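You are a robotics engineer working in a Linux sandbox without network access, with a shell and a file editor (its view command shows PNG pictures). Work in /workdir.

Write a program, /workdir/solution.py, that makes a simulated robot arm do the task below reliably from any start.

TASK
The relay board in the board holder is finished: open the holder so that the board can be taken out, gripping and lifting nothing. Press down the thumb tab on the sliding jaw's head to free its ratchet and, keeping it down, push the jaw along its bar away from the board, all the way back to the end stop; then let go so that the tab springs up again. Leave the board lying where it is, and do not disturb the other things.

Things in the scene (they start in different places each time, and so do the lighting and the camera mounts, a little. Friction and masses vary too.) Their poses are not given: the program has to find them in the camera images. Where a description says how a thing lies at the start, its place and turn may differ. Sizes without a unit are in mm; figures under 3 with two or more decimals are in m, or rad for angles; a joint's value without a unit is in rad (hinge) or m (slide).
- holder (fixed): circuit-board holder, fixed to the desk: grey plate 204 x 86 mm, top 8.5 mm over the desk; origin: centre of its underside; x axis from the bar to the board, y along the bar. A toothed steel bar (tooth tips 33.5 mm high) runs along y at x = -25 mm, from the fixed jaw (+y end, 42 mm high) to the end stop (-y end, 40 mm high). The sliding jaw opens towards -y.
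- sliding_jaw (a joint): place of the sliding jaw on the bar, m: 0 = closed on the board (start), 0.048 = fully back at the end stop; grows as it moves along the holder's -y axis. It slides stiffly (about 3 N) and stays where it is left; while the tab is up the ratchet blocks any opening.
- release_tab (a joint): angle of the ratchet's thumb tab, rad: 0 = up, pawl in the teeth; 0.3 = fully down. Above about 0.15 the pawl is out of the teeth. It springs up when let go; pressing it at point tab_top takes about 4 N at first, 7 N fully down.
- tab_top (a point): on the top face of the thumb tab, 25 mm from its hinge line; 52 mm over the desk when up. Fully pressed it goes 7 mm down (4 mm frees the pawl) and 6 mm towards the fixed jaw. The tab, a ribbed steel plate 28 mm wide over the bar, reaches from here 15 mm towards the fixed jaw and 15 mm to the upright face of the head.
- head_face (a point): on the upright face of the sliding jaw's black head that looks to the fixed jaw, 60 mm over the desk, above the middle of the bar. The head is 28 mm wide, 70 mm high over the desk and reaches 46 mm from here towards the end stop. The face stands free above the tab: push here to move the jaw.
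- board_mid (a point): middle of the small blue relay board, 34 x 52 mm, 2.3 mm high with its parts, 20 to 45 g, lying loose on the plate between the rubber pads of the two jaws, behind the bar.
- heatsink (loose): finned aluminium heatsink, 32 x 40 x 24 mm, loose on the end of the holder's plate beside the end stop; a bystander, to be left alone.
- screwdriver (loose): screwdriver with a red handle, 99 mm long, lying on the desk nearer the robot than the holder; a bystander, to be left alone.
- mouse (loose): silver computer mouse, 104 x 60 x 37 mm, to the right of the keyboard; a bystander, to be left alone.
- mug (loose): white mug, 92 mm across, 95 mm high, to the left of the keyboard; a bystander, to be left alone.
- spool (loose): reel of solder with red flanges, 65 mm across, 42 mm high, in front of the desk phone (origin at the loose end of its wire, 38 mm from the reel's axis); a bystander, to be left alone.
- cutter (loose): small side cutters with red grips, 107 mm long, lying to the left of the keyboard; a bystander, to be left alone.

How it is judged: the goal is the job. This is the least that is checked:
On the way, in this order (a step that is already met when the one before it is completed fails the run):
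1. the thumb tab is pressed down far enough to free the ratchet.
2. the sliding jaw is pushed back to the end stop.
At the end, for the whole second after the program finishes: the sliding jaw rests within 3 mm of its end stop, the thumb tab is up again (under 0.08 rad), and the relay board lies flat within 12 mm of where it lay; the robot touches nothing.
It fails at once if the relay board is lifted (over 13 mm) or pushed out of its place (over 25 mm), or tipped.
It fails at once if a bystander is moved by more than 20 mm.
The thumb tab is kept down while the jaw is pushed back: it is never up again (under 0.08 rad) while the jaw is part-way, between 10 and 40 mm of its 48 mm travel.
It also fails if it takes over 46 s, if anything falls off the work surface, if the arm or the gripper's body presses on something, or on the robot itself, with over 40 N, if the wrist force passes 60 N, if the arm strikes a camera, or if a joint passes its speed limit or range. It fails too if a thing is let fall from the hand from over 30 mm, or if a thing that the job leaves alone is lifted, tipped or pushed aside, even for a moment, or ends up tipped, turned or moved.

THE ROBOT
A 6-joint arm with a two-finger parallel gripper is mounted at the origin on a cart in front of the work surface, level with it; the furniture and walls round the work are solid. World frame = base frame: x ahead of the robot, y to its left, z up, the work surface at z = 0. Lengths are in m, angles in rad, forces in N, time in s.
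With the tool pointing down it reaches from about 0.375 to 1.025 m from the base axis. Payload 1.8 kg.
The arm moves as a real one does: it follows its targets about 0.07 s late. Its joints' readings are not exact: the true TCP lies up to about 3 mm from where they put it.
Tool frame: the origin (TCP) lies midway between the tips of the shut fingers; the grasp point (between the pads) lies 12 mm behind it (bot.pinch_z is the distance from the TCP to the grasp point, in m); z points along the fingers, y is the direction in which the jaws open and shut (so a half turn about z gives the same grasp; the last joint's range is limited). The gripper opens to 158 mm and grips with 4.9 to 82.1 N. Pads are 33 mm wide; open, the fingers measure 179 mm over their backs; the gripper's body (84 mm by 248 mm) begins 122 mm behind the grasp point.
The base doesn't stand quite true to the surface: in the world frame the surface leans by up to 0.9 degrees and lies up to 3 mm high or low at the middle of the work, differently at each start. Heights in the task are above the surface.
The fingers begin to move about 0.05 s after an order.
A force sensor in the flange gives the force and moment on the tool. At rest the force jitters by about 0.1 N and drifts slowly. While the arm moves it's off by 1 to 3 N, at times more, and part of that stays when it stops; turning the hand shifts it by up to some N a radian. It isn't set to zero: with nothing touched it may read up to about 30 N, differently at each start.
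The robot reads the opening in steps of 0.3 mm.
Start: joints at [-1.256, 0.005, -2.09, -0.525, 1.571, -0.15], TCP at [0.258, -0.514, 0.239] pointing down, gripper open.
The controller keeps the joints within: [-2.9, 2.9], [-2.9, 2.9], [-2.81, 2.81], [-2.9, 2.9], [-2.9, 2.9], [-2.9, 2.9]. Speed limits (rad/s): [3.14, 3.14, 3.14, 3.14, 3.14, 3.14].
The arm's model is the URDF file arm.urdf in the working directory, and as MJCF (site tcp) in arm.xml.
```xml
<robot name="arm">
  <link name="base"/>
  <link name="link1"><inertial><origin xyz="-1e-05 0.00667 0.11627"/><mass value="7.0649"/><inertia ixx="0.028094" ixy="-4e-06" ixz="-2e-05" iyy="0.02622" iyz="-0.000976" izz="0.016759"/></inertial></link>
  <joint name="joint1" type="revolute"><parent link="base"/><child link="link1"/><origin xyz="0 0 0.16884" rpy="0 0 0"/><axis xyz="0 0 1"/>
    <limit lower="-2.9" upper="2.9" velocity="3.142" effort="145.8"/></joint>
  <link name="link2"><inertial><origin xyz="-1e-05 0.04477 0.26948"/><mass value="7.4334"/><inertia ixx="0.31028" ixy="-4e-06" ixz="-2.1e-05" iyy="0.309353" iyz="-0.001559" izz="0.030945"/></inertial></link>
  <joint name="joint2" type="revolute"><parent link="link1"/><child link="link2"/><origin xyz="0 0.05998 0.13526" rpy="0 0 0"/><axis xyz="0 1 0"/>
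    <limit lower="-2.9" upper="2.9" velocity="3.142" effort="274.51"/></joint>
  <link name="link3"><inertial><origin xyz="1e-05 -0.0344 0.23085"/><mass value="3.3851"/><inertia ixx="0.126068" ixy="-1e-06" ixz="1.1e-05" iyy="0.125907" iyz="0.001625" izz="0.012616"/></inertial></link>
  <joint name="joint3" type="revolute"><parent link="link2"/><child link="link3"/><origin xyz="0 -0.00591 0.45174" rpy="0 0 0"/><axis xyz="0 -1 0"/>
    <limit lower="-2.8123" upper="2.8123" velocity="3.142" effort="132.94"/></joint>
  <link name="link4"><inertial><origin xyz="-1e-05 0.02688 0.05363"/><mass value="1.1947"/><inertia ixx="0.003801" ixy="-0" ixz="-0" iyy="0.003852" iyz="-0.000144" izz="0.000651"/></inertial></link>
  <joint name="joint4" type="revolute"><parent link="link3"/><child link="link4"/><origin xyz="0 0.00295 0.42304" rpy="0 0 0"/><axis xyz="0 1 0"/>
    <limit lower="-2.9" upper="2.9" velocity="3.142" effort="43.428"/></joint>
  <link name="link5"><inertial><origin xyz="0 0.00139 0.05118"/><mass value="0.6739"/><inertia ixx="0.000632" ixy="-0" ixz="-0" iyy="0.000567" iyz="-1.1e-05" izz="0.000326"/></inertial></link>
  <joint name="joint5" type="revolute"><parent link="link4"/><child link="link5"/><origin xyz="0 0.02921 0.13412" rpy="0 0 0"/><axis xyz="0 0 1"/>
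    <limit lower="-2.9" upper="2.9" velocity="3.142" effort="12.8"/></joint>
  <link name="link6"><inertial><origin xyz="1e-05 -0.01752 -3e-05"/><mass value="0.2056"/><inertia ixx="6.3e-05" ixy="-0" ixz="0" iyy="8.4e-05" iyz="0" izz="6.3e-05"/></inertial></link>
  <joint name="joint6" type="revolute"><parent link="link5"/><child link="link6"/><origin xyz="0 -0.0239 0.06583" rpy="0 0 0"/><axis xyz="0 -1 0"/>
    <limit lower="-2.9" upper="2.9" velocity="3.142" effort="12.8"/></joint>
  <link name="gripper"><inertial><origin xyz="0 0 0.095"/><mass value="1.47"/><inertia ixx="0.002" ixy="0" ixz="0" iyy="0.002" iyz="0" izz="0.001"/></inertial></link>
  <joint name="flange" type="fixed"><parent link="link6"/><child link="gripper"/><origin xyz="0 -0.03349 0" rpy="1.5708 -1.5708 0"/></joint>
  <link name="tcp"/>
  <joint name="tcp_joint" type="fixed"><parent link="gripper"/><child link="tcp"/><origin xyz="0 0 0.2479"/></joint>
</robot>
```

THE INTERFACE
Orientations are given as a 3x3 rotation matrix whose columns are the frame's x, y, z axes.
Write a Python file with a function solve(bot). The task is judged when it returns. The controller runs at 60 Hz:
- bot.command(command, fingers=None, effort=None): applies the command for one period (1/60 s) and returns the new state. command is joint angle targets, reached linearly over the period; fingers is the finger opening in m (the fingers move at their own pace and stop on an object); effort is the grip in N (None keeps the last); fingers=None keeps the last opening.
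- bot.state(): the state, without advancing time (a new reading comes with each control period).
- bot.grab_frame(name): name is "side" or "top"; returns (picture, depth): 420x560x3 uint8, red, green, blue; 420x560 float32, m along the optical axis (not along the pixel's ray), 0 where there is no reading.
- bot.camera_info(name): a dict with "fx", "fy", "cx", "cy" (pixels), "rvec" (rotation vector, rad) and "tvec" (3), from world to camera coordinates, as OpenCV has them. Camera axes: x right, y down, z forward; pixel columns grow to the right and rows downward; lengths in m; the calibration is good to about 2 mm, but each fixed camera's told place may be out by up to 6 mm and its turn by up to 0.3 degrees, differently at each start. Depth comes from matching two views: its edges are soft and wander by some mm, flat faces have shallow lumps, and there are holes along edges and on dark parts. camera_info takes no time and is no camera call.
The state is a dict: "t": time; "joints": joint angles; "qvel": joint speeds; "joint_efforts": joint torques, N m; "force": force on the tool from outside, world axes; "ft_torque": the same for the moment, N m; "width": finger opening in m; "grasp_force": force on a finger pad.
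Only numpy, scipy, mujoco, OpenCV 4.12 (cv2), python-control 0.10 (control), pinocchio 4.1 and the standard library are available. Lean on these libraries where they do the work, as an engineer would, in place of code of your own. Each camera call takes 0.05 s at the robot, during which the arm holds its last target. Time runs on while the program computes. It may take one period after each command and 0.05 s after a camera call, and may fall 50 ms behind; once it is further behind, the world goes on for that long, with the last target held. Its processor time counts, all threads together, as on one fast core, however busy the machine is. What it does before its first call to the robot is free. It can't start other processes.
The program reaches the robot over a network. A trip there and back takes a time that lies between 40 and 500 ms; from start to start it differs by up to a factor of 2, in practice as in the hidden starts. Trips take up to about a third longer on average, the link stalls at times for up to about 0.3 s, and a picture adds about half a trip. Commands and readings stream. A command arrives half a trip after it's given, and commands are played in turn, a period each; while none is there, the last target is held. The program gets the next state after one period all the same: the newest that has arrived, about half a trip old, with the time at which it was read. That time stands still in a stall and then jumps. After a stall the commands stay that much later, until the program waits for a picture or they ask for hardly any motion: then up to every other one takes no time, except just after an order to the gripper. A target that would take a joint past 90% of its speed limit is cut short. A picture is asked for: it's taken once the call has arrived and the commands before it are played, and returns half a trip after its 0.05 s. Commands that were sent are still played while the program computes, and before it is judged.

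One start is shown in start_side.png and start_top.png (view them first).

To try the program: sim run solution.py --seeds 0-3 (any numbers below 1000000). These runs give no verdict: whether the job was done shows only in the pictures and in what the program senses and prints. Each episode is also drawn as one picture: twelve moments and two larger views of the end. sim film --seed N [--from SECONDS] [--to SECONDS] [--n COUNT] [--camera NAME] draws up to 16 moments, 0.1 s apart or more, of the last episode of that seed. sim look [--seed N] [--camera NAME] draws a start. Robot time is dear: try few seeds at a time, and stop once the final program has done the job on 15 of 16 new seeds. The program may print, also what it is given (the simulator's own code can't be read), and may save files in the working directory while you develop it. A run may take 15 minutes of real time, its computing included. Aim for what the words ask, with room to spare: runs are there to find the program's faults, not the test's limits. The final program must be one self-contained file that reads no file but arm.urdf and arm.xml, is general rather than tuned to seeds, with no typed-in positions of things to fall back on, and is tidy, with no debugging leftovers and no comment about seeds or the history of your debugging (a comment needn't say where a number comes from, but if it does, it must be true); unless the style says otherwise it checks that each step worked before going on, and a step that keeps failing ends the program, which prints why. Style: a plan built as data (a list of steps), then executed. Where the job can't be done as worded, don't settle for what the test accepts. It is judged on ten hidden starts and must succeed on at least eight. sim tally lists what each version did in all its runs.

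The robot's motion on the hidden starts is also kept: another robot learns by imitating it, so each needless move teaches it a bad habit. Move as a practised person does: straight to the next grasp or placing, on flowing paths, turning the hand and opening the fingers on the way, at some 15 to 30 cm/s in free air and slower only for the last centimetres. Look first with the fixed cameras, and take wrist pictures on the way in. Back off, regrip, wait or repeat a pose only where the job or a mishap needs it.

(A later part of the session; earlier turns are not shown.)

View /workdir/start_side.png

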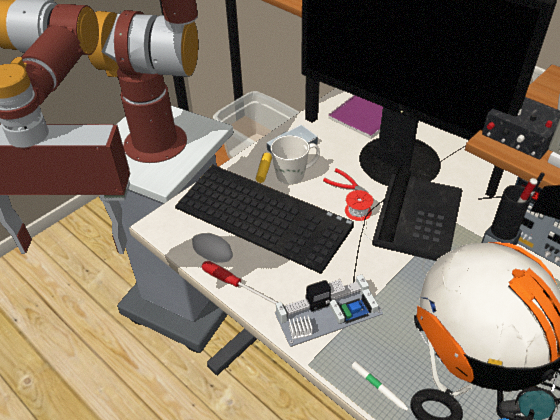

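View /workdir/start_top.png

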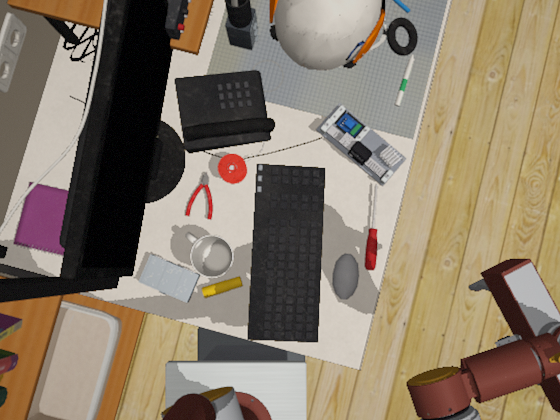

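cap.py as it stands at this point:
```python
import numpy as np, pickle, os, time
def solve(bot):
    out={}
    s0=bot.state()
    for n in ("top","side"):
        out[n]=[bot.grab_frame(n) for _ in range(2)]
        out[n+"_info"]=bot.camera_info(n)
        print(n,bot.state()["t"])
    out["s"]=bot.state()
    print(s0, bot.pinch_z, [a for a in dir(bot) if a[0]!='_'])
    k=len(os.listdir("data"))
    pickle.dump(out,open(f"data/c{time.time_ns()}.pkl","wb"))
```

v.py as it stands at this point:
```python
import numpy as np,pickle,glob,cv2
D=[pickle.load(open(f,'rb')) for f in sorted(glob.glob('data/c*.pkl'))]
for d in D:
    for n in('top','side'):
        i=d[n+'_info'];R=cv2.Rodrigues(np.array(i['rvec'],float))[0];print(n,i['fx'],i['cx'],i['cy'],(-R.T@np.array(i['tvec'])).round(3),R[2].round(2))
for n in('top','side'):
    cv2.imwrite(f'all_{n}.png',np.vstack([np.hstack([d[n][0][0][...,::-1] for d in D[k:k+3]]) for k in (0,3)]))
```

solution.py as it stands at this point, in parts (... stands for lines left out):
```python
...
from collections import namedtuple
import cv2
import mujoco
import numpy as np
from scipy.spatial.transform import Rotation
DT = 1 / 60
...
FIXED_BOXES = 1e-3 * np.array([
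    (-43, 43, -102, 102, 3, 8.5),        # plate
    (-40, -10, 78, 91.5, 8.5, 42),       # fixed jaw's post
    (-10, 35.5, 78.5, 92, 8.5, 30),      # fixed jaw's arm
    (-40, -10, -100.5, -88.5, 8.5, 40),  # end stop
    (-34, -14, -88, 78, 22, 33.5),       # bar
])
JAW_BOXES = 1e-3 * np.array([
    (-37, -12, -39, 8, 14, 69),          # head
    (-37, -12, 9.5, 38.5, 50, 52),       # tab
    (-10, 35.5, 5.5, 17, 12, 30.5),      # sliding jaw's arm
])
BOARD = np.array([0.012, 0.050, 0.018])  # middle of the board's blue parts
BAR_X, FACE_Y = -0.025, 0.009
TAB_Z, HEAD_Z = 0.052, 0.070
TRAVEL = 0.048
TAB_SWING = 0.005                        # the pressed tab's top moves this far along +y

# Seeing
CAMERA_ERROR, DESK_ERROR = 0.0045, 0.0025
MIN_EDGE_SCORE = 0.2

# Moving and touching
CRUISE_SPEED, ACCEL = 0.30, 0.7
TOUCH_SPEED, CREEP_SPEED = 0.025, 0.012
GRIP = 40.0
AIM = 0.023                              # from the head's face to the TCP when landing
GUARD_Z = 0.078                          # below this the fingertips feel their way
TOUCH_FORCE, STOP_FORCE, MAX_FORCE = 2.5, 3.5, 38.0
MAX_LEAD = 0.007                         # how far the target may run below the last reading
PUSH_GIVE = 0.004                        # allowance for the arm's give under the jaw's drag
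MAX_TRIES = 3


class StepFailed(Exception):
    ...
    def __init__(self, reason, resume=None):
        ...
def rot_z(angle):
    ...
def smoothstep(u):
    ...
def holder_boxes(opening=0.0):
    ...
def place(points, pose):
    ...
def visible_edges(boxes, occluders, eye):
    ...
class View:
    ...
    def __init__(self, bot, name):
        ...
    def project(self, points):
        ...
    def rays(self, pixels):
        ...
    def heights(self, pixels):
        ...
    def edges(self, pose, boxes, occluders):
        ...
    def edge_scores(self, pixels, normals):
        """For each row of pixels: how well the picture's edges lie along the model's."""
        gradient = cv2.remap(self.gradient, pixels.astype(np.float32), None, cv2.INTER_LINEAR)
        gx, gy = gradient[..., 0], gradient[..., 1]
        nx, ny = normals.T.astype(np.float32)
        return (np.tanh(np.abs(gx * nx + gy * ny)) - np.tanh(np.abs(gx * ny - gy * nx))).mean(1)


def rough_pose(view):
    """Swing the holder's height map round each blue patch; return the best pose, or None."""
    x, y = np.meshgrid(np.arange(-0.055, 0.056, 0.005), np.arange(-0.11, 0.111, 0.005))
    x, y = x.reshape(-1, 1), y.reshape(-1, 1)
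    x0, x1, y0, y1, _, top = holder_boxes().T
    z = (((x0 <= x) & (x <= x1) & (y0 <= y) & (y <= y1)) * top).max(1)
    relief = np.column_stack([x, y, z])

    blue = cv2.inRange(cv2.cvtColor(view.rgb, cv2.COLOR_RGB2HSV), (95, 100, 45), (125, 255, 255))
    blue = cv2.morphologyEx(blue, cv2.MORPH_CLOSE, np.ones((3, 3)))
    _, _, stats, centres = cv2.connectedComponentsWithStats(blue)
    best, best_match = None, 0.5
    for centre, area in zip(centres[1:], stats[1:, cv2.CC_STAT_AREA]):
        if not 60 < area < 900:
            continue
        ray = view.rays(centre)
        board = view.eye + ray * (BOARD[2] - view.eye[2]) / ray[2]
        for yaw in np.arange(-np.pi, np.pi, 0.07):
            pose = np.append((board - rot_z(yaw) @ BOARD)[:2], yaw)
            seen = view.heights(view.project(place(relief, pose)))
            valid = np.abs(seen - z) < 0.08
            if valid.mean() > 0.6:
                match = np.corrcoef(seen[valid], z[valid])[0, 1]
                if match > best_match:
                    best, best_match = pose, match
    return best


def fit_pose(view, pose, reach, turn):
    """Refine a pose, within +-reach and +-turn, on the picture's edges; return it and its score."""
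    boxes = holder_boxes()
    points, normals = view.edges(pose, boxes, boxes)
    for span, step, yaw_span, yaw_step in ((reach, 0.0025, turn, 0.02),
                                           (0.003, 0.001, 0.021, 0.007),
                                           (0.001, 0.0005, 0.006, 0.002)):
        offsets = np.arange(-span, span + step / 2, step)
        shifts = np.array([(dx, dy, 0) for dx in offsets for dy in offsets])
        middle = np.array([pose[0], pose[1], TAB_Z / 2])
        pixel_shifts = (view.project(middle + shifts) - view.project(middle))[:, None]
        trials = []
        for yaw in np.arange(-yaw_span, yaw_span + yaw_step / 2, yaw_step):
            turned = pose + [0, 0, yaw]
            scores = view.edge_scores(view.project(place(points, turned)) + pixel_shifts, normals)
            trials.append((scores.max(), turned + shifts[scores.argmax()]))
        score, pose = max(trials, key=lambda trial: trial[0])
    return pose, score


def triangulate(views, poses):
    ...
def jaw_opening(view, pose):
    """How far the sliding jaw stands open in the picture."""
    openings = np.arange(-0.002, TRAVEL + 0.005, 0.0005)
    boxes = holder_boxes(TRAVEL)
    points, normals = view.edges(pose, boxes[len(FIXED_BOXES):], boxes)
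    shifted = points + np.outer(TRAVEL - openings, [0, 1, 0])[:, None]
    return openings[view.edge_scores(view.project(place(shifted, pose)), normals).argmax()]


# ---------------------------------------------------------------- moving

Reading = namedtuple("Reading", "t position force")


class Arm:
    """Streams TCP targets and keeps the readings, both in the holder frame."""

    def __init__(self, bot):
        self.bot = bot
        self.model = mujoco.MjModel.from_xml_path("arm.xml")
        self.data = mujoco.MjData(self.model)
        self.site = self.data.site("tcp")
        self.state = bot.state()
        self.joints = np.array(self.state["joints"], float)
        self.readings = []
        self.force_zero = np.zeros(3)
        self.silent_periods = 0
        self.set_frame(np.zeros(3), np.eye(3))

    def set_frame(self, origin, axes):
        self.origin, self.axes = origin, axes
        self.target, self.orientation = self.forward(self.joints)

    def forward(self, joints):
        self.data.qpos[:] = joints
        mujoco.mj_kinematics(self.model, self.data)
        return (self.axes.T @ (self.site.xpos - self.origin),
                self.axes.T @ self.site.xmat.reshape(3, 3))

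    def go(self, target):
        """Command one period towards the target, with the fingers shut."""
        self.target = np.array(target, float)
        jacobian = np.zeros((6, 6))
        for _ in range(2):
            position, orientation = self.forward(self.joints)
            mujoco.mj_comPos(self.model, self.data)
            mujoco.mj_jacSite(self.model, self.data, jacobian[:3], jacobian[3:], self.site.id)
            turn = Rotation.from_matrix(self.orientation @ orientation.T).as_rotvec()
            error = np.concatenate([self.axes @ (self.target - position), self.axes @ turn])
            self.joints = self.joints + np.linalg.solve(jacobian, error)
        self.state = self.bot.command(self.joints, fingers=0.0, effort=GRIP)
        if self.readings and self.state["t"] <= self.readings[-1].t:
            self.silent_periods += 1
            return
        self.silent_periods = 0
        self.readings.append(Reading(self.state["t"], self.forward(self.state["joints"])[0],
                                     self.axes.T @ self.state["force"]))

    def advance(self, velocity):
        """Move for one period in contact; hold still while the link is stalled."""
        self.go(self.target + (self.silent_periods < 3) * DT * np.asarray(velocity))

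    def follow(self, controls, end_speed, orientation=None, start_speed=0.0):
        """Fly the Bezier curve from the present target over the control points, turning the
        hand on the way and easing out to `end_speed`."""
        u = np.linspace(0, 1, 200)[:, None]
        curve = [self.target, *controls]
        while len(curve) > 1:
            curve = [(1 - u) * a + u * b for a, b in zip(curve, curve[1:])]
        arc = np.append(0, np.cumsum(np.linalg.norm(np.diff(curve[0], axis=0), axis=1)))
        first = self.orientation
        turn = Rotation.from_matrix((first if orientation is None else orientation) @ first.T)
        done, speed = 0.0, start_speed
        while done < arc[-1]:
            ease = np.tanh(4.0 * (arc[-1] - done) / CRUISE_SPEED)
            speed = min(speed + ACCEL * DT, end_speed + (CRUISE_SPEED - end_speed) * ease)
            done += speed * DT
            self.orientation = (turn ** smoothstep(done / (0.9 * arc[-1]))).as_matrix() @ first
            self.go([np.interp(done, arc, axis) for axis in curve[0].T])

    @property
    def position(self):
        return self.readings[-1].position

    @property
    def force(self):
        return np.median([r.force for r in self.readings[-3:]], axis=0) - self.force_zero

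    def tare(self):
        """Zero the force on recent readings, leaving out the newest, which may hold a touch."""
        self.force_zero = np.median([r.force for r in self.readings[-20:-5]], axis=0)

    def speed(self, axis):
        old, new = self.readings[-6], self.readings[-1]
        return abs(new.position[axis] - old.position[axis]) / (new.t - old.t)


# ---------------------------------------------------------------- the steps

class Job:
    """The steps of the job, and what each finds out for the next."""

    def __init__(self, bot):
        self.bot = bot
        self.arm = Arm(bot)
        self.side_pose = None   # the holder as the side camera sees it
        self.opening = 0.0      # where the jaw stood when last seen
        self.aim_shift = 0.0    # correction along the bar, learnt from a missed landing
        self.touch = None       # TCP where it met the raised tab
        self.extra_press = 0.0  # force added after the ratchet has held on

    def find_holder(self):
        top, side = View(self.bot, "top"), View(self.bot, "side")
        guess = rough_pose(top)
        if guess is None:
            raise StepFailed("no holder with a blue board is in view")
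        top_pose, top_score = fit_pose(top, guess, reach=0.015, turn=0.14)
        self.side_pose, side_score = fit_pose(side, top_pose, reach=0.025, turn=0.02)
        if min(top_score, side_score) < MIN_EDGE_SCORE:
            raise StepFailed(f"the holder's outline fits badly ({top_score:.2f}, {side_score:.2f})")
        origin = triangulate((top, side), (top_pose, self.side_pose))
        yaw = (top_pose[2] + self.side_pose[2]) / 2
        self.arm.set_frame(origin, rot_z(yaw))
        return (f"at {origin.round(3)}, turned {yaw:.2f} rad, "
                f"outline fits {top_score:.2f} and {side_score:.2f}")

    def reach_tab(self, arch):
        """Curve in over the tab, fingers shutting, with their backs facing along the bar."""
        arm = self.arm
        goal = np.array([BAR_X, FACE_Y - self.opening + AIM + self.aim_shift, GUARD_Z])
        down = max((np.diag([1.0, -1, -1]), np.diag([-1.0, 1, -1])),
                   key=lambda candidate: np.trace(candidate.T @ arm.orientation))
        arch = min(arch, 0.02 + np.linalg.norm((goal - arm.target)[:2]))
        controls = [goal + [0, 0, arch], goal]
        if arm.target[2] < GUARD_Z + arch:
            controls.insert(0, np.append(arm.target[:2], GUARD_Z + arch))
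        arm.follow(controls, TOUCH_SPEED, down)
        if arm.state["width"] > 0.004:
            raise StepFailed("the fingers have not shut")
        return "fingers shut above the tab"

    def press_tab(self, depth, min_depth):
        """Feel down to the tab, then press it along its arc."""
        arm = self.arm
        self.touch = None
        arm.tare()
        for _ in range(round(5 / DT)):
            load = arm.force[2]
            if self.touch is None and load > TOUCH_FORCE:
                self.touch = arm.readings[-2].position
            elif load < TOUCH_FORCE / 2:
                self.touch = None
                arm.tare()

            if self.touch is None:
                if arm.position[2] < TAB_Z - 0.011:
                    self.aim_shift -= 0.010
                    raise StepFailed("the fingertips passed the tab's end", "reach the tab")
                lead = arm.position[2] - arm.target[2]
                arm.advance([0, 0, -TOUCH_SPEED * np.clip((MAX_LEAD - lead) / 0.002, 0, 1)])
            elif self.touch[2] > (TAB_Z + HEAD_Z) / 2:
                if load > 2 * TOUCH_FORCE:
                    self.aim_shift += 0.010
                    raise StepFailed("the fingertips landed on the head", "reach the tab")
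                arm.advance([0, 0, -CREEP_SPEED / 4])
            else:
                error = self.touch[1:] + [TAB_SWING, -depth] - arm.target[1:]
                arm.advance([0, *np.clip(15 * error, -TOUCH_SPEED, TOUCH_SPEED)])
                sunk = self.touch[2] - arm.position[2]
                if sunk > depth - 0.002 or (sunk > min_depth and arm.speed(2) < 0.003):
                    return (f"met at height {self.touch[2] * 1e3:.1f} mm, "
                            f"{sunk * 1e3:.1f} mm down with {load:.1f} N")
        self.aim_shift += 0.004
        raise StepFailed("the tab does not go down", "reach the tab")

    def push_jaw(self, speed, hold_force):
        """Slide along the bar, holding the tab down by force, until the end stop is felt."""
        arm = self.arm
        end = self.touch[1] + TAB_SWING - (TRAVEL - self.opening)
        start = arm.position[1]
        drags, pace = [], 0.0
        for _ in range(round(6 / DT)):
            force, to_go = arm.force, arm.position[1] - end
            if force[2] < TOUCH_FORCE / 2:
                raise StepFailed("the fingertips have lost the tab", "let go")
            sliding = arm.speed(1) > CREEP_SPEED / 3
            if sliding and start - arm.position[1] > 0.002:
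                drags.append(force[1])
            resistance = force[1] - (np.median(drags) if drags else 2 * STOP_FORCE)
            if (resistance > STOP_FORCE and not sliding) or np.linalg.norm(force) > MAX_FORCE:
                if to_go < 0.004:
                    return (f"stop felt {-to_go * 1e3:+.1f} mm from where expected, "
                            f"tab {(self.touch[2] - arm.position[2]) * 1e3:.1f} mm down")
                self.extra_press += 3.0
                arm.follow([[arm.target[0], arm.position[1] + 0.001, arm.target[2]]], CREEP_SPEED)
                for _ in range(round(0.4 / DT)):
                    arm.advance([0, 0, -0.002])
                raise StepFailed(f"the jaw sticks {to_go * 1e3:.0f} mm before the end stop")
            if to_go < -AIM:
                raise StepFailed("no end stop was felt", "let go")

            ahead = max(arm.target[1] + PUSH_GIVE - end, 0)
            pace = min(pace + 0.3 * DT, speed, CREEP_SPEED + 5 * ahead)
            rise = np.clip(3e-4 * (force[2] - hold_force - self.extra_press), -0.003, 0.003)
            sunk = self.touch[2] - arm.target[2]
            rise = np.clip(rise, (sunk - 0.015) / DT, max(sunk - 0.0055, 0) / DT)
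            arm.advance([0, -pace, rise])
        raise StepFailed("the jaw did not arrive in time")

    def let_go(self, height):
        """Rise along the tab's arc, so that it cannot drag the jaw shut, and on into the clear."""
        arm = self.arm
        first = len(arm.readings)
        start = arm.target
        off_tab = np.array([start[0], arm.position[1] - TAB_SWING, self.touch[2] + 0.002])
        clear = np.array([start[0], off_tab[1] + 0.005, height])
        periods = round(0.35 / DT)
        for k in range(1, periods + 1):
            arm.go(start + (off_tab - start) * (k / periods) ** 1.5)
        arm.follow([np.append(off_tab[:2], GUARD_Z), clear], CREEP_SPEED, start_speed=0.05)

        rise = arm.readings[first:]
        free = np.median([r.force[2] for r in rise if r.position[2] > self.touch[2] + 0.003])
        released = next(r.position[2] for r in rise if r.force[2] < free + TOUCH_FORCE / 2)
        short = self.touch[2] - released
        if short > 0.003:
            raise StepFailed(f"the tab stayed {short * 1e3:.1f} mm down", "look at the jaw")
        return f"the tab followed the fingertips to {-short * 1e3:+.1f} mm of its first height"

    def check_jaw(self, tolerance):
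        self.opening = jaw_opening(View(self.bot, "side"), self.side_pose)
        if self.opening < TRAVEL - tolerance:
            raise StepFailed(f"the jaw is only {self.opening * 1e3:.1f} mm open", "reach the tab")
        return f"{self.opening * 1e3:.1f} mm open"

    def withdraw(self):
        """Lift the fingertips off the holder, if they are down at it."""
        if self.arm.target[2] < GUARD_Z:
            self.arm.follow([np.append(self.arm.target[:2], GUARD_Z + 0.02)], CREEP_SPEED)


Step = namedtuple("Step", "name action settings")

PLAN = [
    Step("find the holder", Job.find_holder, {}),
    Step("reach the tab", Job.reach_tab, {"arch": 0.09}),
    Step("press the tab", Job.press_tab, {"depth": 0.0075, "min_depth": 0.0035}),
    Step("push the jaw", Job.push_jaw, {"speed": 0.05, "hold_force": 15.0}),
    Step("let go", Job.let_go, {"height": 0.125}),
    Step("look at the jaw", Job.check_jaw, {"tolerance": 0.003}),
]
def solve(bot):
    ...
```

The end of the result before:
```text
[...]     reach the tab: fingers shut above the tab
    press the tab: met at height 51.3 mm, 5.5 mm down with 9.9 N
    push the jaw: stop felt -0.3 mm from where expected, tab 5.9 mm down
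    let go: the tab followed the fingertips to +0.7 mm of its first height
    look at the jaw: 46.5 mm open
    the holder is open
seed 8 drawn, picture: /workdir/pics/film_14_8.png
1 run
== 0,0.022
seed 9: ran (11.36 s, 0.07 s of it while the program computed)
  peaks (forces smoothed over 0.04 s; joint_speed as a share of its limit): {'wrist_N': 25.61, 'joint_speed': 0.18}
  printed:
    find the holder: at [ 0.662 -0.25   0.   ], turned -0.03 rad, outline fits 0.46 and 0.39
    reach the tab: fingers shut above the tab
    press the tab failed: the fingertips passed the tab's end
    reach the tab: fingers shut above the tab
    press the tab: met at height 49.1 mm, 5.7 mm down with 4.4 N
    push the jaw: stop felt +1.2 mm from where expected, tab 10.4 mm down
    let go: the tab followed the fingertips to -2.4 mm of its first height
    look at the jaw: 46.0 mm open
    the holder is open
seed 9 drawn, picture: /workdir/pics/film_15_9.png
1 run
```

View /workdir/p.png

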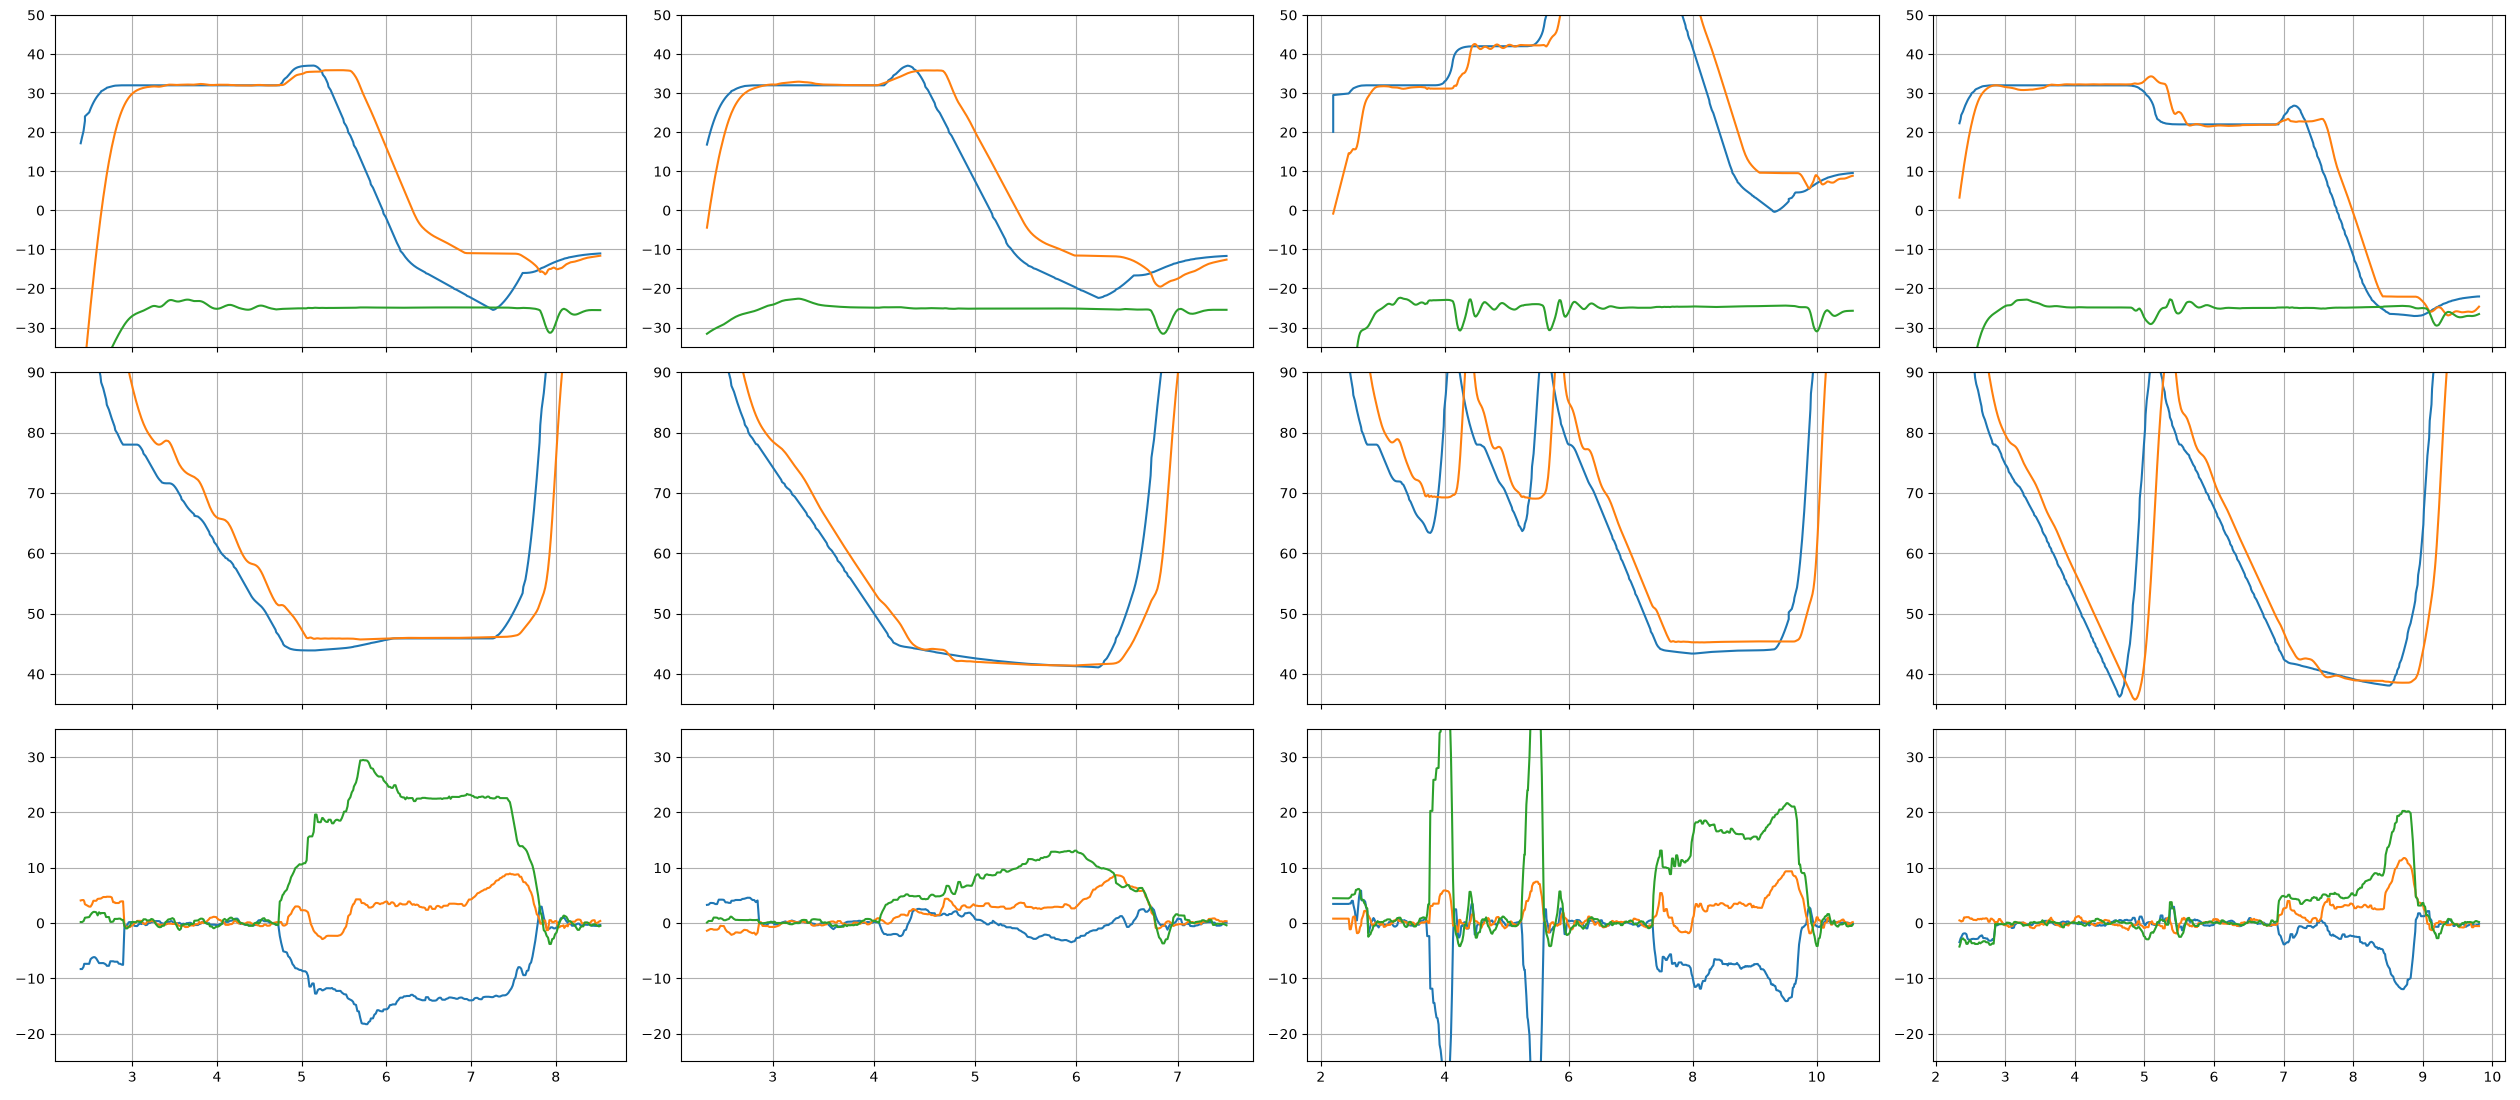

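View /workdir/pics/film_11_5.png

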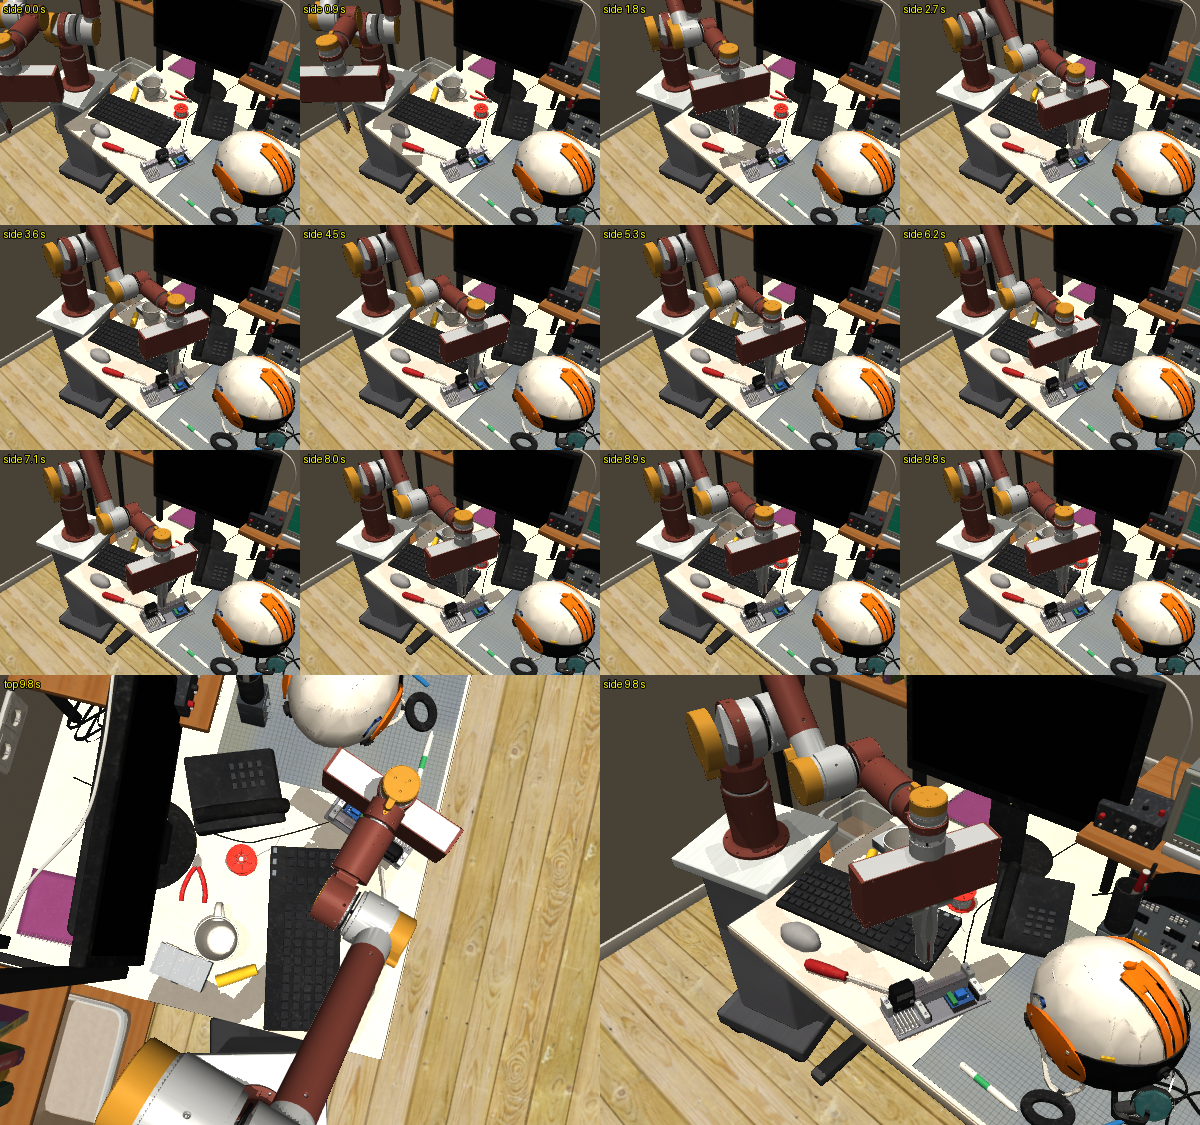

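```bash
cd /workdir; cat > t4.py <<'E'
from solution import *
import glob,pickle
class B:
    def __init__(s,d,k):s.d=d;s.k=k
    def grab_frame(s,n):return s.d[n][s.k]
    def camera_info(s,n):return s.d[n+'_info']
O=[]
for f in sorted(glob.glob('data/c*.pkl'))[6:]:
    d=pickle.load(open(f,'rb'));b=B(d,0)
    T,S=View(b,'top'),View(b,'side');p,q=fit_pose(T,rough_pose(T),.015,.14);p2,q2=fit_pose(S,p,.025,.02);S2=View(B(d,-1),'side')
    o=jaw_opening(S2,p2);print(p2.round(2),round(jaw_opening(S,p2),4),round(o,4))
    c=S.project(place(np.array([0,-.02,.03]),p2)).astype(int)-[52,45]
    im=cv2.resize(S2.rgb[c[1]:c[1]+90,c[0]:c[0]+104,::-1],None,fx=6,fy=6,interpolation=cv2.INTER_CUBIC)
    bx=holder_boxes(.048);P,_=S.edges(p2,bx[5:],bx)
    for u in (S.project(place(P,p2))-c+.5)*6-.5: cv2.circle(im,tuple(u.round().astype(int)),1,(0,0,255),-1)
    O.append(im)
O=O[-6:];cv2.imwrite('q.png',np.vstack([np.hstack(O[:3]),np.hstack(O[3:])]))
E
python3 t4.py
```

View /workdir/q.png

```text
[ 0.62 -0.29 -1.03] 0.0 0.048
[ 0.66 -0.26 -0.27] 0.0 0.047
[ 0.64 -0.28 -0.62] -0.001 0.0485
[ 0.68 -0.25 -0.54] -0.0005 0.047
[ 0.66 -0.27 -0.83] -0.0005 0.048
[ 0.66 -0.25 -0.24] 0.0005 0.0465
[ 0.66 -0.27 -0.03] 0.0 0.046
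```

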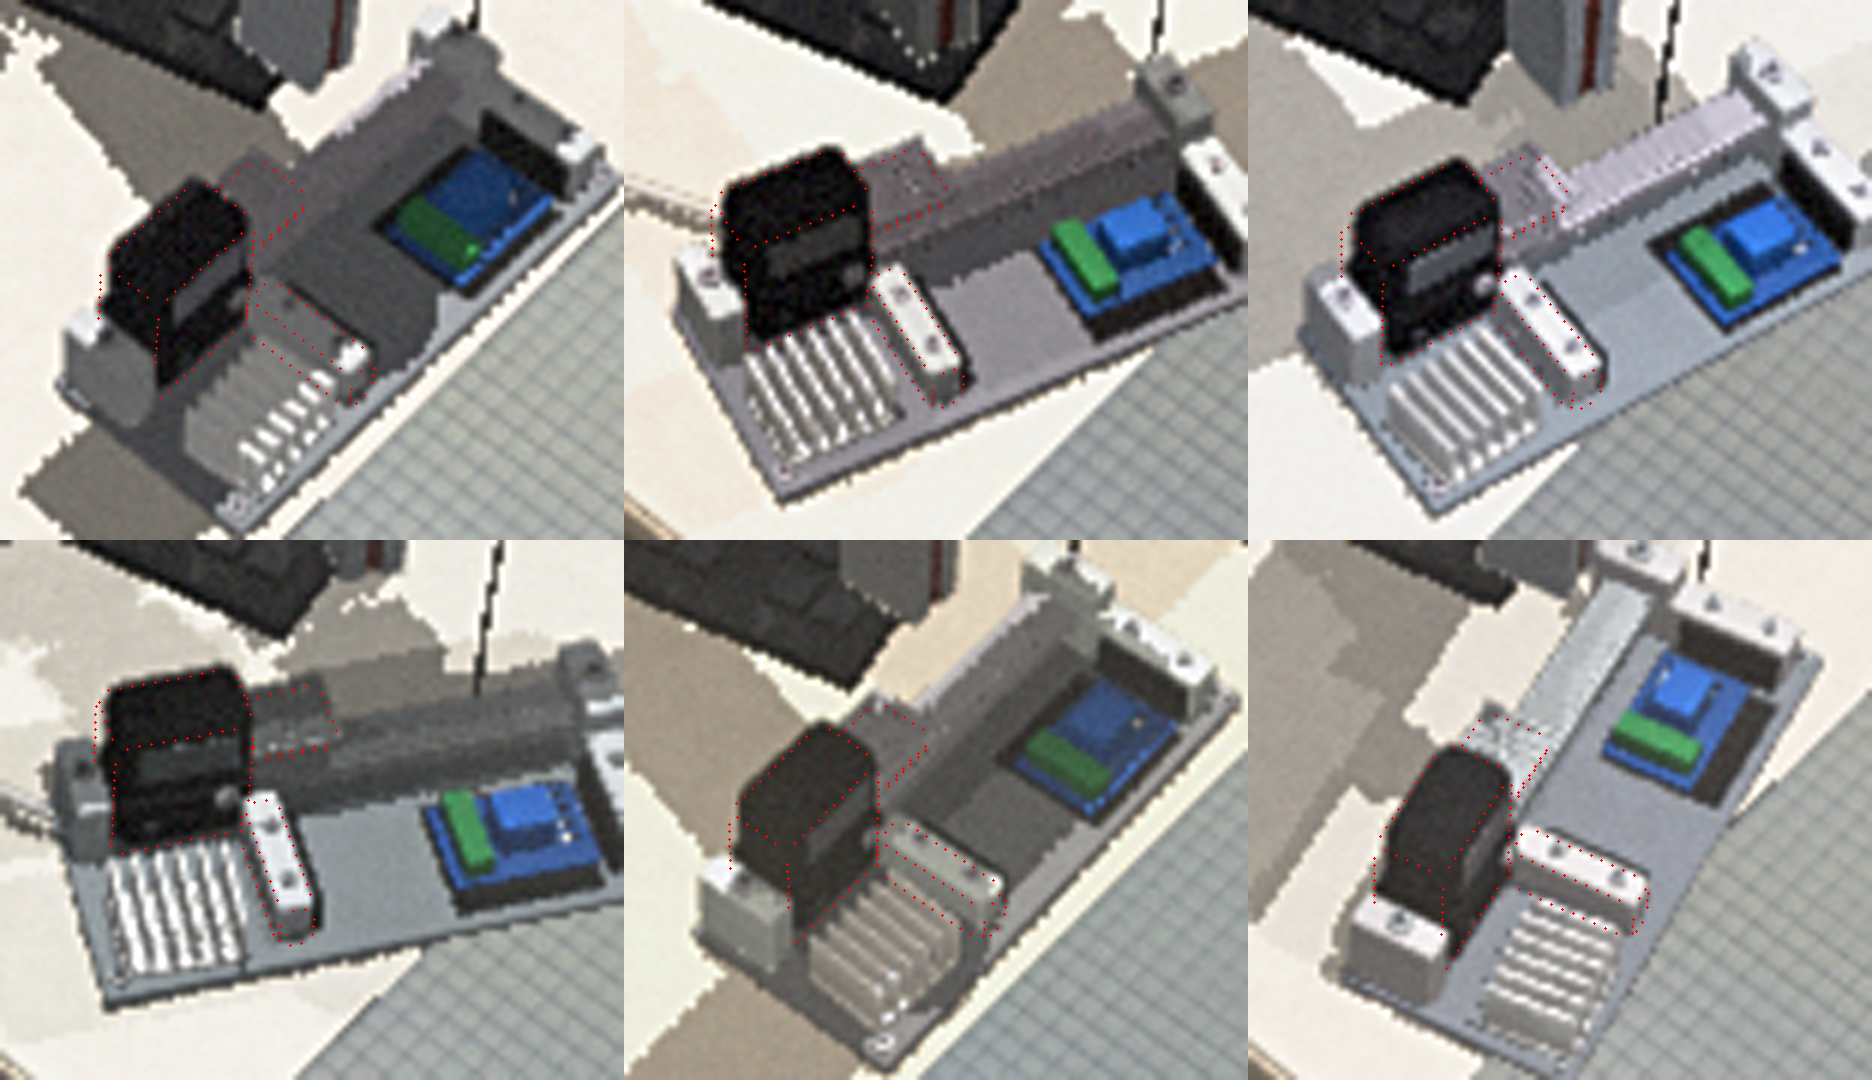

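```bash
cd /workdir; python3 - <<'E'
s=open('solution.py').read()
def rep(a,b):
    global s
    assert s.count(a)==1,a
    s=s.replace(a,b)
rep("AIM = 0.023","AIM = 0.026")
rep("TOUCH_SPEED, CREEP_SPEED = 0.025","TOUCH_SPEED, CREEP_SPEED = 0.021")
rep("GUARD_Z = 0.078","GUARD_Z = 0.076")
rep('"depth": 0.0075','"depth": 0.008')
rep("np.clip(15 * error, -TOUCH_SPEED, TOUCH_SPEED)","np.clip(15 * error, -TOUCH_SPEED, TOUCH_SPEED)")
a=s.index("        released = next(");b=s.index("    def withdraw")
s=s[:a]+'''        loaded = [r.position[2] for r in rise
                  if r.position[2] < self.touch[2] + 0.003 and r.force[2] > free + TOUCH_FORCE / 2]
        self.tab_sag = max(self.touch[2] - max(loaded, default=rise[0].position[2]), 0)
        if arm.position[2] < HEAD_Z + 0.01:
            raise StepFailed("the fingertips have not come clear")
        return "fingertips clear of the holder"

    def check_result(self, jaw_tolerance, tab_tolerance):
        """The side camera must show the jaw open, and the tab must have pushed back up."""
        self.opening = jaw_opening(View(self.bot, "side"), self.side_pose)
        found = (f"jaw seen {self.opening * 1e3:.1f} mm open, "
                 f"tab felt to rise to within {self.tab_sag * 1e3:.1f} mm")
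        if self.opening < TRAVEL - jaw_tolerance or self.tab_sag > tab_tolerance:
            raise StepFailed(found, "reach the tab")
        return found

'''+s[b:]
rep('''Step("look at the jaw", Job.check_jaw, {"tolerance": 0.003}),''','''Step("check the result", Job.check_result, {"jaw_tolerance": 0.004, "tab_tolerance": 0.003}),''')
rep('''ratchet has held on
''','''ratchet has held on
        self.tab_sag = 0.0      # how far below `touch` the released tab stopped pushing
''')
open('solution.py','w').write(s)
E
sim run solution.py --seeds 100-105 | grep -v -e "reach the tab:" -e "let go:" -e printed -e drawn
```

```text
seed 100: ran (8.99 s, 0.1 s of it while the program computed)
  peaks (forces smoothed over 0.04 s; joint_speed as a share of its limit): {'wrist_N': 25.63, 'joint_speed': 0.17}
    find the holder: at [ 0.646 -0.284 -0.   ], turned -0.35 rad, outline fits 0.43 and 0.47
    press the tab: met at height 49.9 mm, 5.8 mm down with 16.2 N
    push the jaw: stop felt +0.2 mm from where expected, tab 5.5 mm down
    check the result: jaw seen 47.0 mm open, tab felt to rise to within 0.0 mm
    the holder is open
seed 101: ran (10.49 s, 0.32 s of it while the program computed)
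  peaks (forces smoothed over 0.04 s; joint_speed as a share of its limit): {'wrist_N': 35.28, 'joint_speed': 0.18}
    find the holder failed: the holder's outline fits badly (0.16, 0.04)
    find the holder failed: the holder's outline fits badly (0.14, 0.05)
    find the holder: at [ 0.635 -0.288 -0.001], turned -0.53 rad, outline fits 0.46 and 0.49
    press the tab: met at height 52.8 mm, 6.0 mm down with 6.4 N
    push the jaw: stop felt +0.6 mm from where expected, tab 7.5 mm down
    check the result: jaw seen 47.5 mm open, tab felt to rise to within 0.0 mm
    the holder is open
seed 102: ran (9.47 s, 0.09 s of it while the program computed)
  peaks (forces smoothed over 0.04 s; joint_speed as a share of its limit): {'wrist_N': 22.32, 'joint_speed': 0.17}
    find the holder: at [ 0.656 -0.259 -0.002], turned -0.68 rad, outline fits 0.43 and 0.37
    press the tab: met at height 49.9 mm, 6.4 mm down with 5.9 N
    push the jaw: stop felt +0.7 mm from where expected, tab 8.0 mm down
    check the result: jaw seen 46.5 mm open, tab felt to rise to within 0.0 mm
    the holder is open
seed 103: ran (2.67 s, 0.32 s of it while the program computed)
  peaks (forces smoothed over 0.04 s; joint_speed as a share of its limit): {'wrist_N': 0.11, 'joint_speed': 0.0}
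    find the holder failed: the holder's outline fits badly (0.13, 0.08)
    find the holder failed: the holder's outline fits badly (0.13, 0.09)
    find the holder failed: the holder's outline fits badly (0.13, 0.08)
    giving up: 'find the holder' failed 3 times
seed 104: ran (9.23 s, 0.08 s of it while the program computed)
  peaks (forces smoothed over 0.04 s; joint_speed as a share of its limit): {'wrist_N': 15.58, 'joint_speed': 0.17}
    find the holder: at [ 0.636 -0.266 -0.001], turned -0.95 rad, outline fits 0.42 and 0.42
    press the tab: met at height 49.3 mm, 6.3 mm down with 7.4 N
    push the jaw: stop felt +0.6 mm from where expected, tab 7.0 mm down
    check the result: jaw seen 47.5 mm open, tab felt to rise to within 0.0 mm
    the holder is open
seed 105: ran (8.87 s, 0.08 s of it while the program computed)
  peaks (forces smoothed over 0.04 s; joint_speed as a share of its limit): {'wrist_N': 28.92, 'joint_speed': 0.17}
    find the holder: at [ 0.652 -0.267 -0.002], turned -0.50 rad, outline fits 0.42 and 0.48
    press the tab: met at height 54.4 mm, 6.3 mm down with 5.6 N
    push the jaw: stop felt +0.8 mm from where expected, tab 9.0 mm down
    check the result: jaw seen 46.5 mm open, tab felt to rise to within 0.0 mm
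    the holder is open
6 run
```

```bash
cd /workdir; sim run cap.py --seeds 101 >/dev/null; sim run cap.py --seeds 103 >/dev/null; cat > t5.py <<'E'
import re
src=open('solution.py').read()
src=src.replace("                if match > best_match:","                LOG.setdefault((tuple(centre.round()),area),[]).append((round(match,2),round(yaw,2)))\n                if match > best_match:")
exec(src)
import glob,pickle
class B:
    def __init__(s,d,k):s.d=d;s.k=k
    def grab_frame(s,n):return s.d[n][s.k]
    def camera_info(s,n):return s.d[n+'_info']
O=[]
for f in sorted(glob.glob('data/c*.pkl')):
    d=pickle.load(open(f,'rb'));T=View(B(d,0),'top');LOG={}
    g=rough_pose(T);print(g.round(2),[(tuple(map(int,k[0])),int(k[1]),tuple(map(float,max(v)))) for k,v in LOG.items()])
    m=cv2.inRange(cv2.cvtColor(T.rgb, cv2.COLOR_RGB2HSV), (95, 100, 45), (125, 255, 255))
    O.append(np.vstack([T.rgb[...,::-1],np.dstack([m]*3)]))
cv2.imwrite('q.png',np.hstack(O[-2:]))
E
python3 t5.py
```

View /workdir/q.png

```text
[ 0.65 -0.22 -0.06] [((306, 118), 257, (0.78, -0.06))]
[ 0.66 -0.28 -0.13] [((341, 132), 259, (0.75, -0.13))]
[ 0.65 -0.26 -0.27] [((326, 122), 298, (0.77, -0.27))]
[ 0.63 -0.28 -0.9 ] [((340, 123), 242, (0.78, -0.9))]
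[ 0.62 -0.28 -1.04] [((391, 5), 76, (0.42, -1.81)), ((344, 134), 253, (0.77, -1.04))]
[ 0.64 -0.27 -0.55] [((330, 126), 231, (0.72, -0.55))]
[ 0.62 -0.28 -1.04] [((391, 5), 76, (0.42, -1.81)), ((344, 134), 253, (0.77, -1.04))]
[ 0.65 -0.26 -0.27] [((326, 122), 298, (0.77, -0.27))]
[ 0.64 -0.27 -0.55] [((330, 126), 231, (0.72, -0.55))]
[ 0.68 -0.26 -0.55] [((326, 108), 233, (0.76, -0.55))]
[ 0.66 -0.27 -0.83] [((327, 106), 250, (0.75, -0.83))]
[ 0.66 -0.24 -0.27] [((308, 127), 291, (0.76, -0.27))]
[ 0.67 -0.27  0.01] [((334, 129), 251, (0.71, 0.01))]
[ 0.94 -0.36 -1.81] [((395, 9), 104, (0.72, -1.81)), ((334, 136), 242, (0.7, -0.48))]
[ 0.94 -0.35 -1.88] [((392, 7), 93, (0.78, -1.88)), ((327, 130), 239, (0.76, -0.34))]
```

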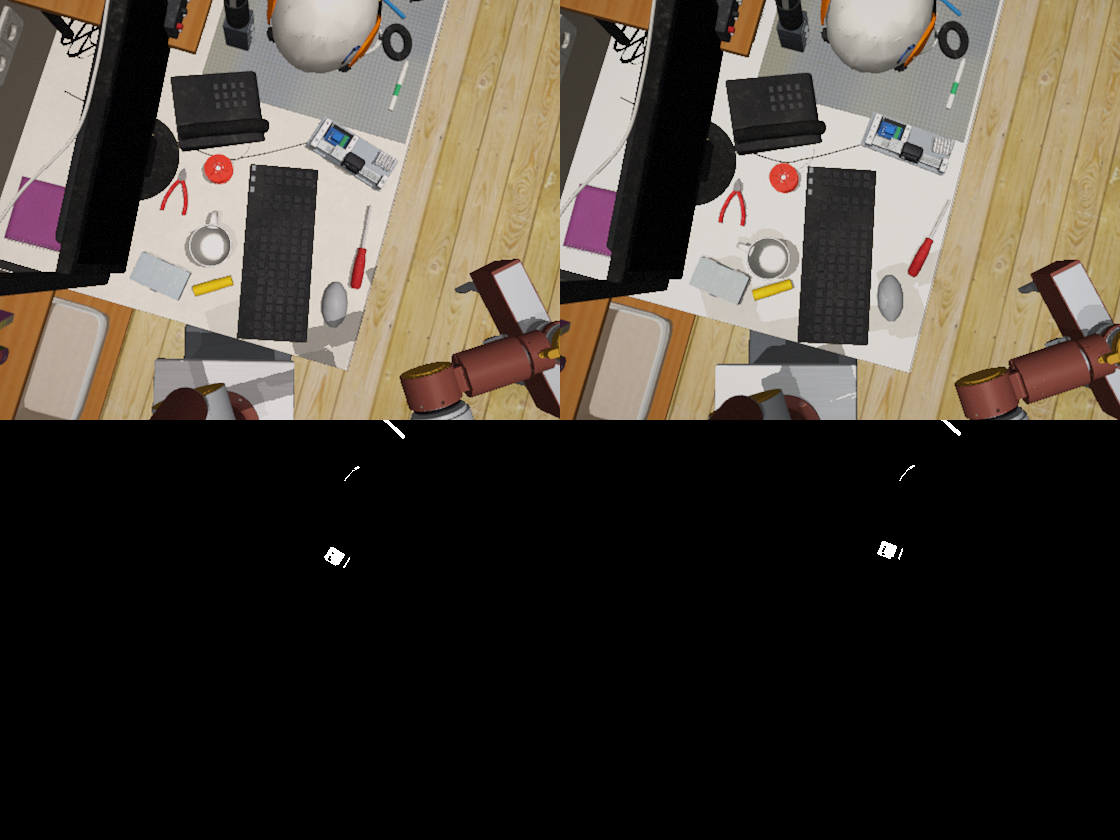

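```bash
cd /workdir; python3 - <<'E'
s=open('solution.py').read()
def rep(a,b):
    global s
    assert s.count(a)==1,a
    s=s.replace(a,b)
rep('''def rough_pose(view):
    """Swing the holder's height map round each blue patch; return the best pose, or None."""''','''def rough_poses(view):
    """For each blue patch that may be the board: the pose that best explains the heights."""''')
a=s.index("    best, best_match = None, 0.5");b=s.index("def fit_pose")
s=s[:a]+'''    poses = []
    for centre, area in zip(centres[1:], stats[1:, cv2.CC_STAT_AREA]):
        if not 60 < area < 900:
            continue
        ray = view.rays(centre)
        board = view.eye + ray * (BOARD[2] - view.eye[2]) / ray[2]
        trials = []
        for yaw in np.arange(-np.pi, np.pi, 0.07):
            pose = np.append((board - rot_z(yaw) @ BOARD)[:2], yaw)
            seen = view.heights(view.project(place(relief, pose)))
            valid = np.abs(seen - z) < 0.08
            if valid.mean() > 0.8:
                trials.append((pose, np.corrcoef(seen[valid], z[valid])[0, 1]))
        if trials:
            poses.append(max(trials, key=lambda trial: trial[1])[0])
    return poses


'''+s[b:]
rep('''        guess = rough_pose(top)
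        if guess is None:
''','''        fits = [fit_pose(top, guess, reach=0.015, turn=0.14) for guess in rough_poses(top)]
        if not fits:
''')
rep("fit_pose(top, guess, reach=0.015, turn=0.14)\n","max(fits, key=lambda fit: fit[1])\n")
rep("MIN_EDGE_SCORE = 0.2","MIN_EDGE_SCORE = 0.22")
rep("2.5, 3.5, 38.0","2.5, 3.5, 48.0")
rep('''            sliding = arm.speed(1)''','''            if np.linalg.norm(force) > MAX_FORCE:
                raise StepFailed("the force on the fingertips is too high", "let go")
            sliding = arm.speed(1)''')
rep("if (resistance > STOP_FORCE and not sliding) or np.linalg.norm(force) > MAX_FORCE:","if resistance > STOP_FORCE and not sliding:")
rep("-0.003, 0.003)\n","-0.003, 0.006)\n")
rep("max(sunk - 0.0055, 0) / DT)","max(sunk - least, 0) / DT)")
rep("(sunk - 0.015) / DT","(sunk - most) / DT")
rep("def push_jaw(self, speed, hold_force):","def push_jaw(self, speed, hold_force, depth_range):")
rep("        start = arm.position[1]\n","        start = arm.position[1]\n        least, most = depth_range\n")
rep('''Job.push_jaw, {"speed": 0.05, "hold_force": 15.0}),''','''Job.push_jaw,
         {"speed": 0.05, "hold_force": 15.0, "depth_range": (0.005, 0.015)}),''')
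open('solution.py','w').write(s)
E
cat > t6.py <<'E'
from solution import *
import glob,pickle,time
class B:
    def __init__(s,d,f):s.d=d;s.f=f
    def state(s):return {'joints':np.zeros(6)}
    def grab_frame(s,n):return s.f(s.d[n][0][0]),s.d[n][0][1]
    def camera_info(s,n):return s.d[n+'_info']
for f in sorted(glob.glob('data/c*.pkl')):
    d=pickle.load(open(f,'rb'));o=[]
    for fn in(lambda i:i,lambda i:(i*.55).astype('u1'),lambda i:np.clip(i*1.25,0,255).astype('u1'),lambda i:(i*.75+45).astype('u1')):
        j=Job(B(d,fn))
        try:r=j.find_holder();o.append((j.arm.origin,r[-13:]))
        except StepFailed as e:o.append((np.zeros(3),str(e)))
    print(o[0][0].round(3),[(round(float(np.linalg.norm(a-o[0][0]))*1e3,1),b) for a,b in o])
E
python3 t6.py
```

```text
[ 0.659 -0.235 -0.002] [(0.0, '0.48 and 0.44'), (0.1, '0.43 and 0.39'), (0.2, '0.50 and 0.41'), (0.1, '0.42 and 0.39')]
[ 0.654 -0.287  0.   ] [(0.0, '0.43 and 0.39'), (0.2, '0.38 and 0.35'), (0.0, '0.44 and 0.38'), (0.1, '0.38 and 0.34')]
[ 0.654 -0.263 -0.   ] [(0.0, '0.44 and 0.49'), (0.1, '0.39 and 0.45'), (0.0, '0.45 and 0.47'), (0.0, '0.39 and 0.44')]
[ 0.628 -0.275 -0.   ] [(0.0, '0.41 and 0.43'), (0.3, '0.36 and 0.39'), (0.0, '0.42 and 0.40'), (0.2, '0.35 and 0.38')]
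[ 0.619 -0.287 -0.001] [(0.0, '0.41 and 0.46'), (1.1, '0.36 and 0.41'), (1.1, '0.40 and 0.43'), (1.1, '0.36 and 0.40')]
[ 0.64  -0.274 -0.001] [(0.0, '0.45 and 0.49'), (0.4, '0.40 and 0.45'), (0.0, '0.45 and 0.47'), (0.2, '0.40 and 0.45')]
[ 0.619 -0.287 -0.001] [(0.0, '0.41 and 0.46'), (0.1, '0.36 and 0.41'), (1.1, '0.40 and 0.43'), (0.1, '0.36 and 0.41')]
[ 0.654 -0.263 -0.   ] [(0.0, '0.44 and 0.49'), (0.3, '0.39 and 0.45'), (0.2, '0.45 and 0.46'), (0.2, '0.39 and 0.44')]
[ 0.64  -0.274 -0.001] [(0.0, '0.45 and 0.49'), (0.4, '0.40 and 0.45'), (0.0, '0.45 and 0.47'), (0.2, '0.40 and 0.45')]
[ 0.676 -0.256 -0.   ] [(0.0, '0.40 and 0.42'), (0.2, '0.34 and 0.38'), (0.1, '0.42 and 0.40'), (0.2, '0.32 and 0.38')]
[ 0.657 -0.272 -0.   ] [(0.0, '0.44 and 0.44'), (0.1, '0.40 and 0.40'), (0.0, '0.46 and 0.42'), (0.2, '0.39 and 0.39')]
[ 0.655 -0.24  -0.001] [(0.0, '0.48 and 0.47'), (0.2, '0.43 and 0.42'), (0.2, '0.47 and 0.45'), (0.2, '0.43 and 0.42')]
[ 0.662 -0.272  0.   ] [(0.0, '0.46 and 0.39'), (0.2, '0.40 and 0.35'), (0.0, '0.46 and 0.38'), (0.2, '0.40 and 0.34')]
[ 0.635 -0.288 -0.001] [(0.0, '0.45 and 0.49'), (0.1, '0.41 and 0.45'), (0.1, '0.45 and 0.46'), (0.1, '0.40 and 0.45')]
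[ 0.654 -0.271 -0.   ] [(0.0, '0.47 and 0.40'), (0.1, '0.41 and 0.36'), (0.3, '0.47 and 0.40'), (0.2, '0.41 and 0.35')]
```

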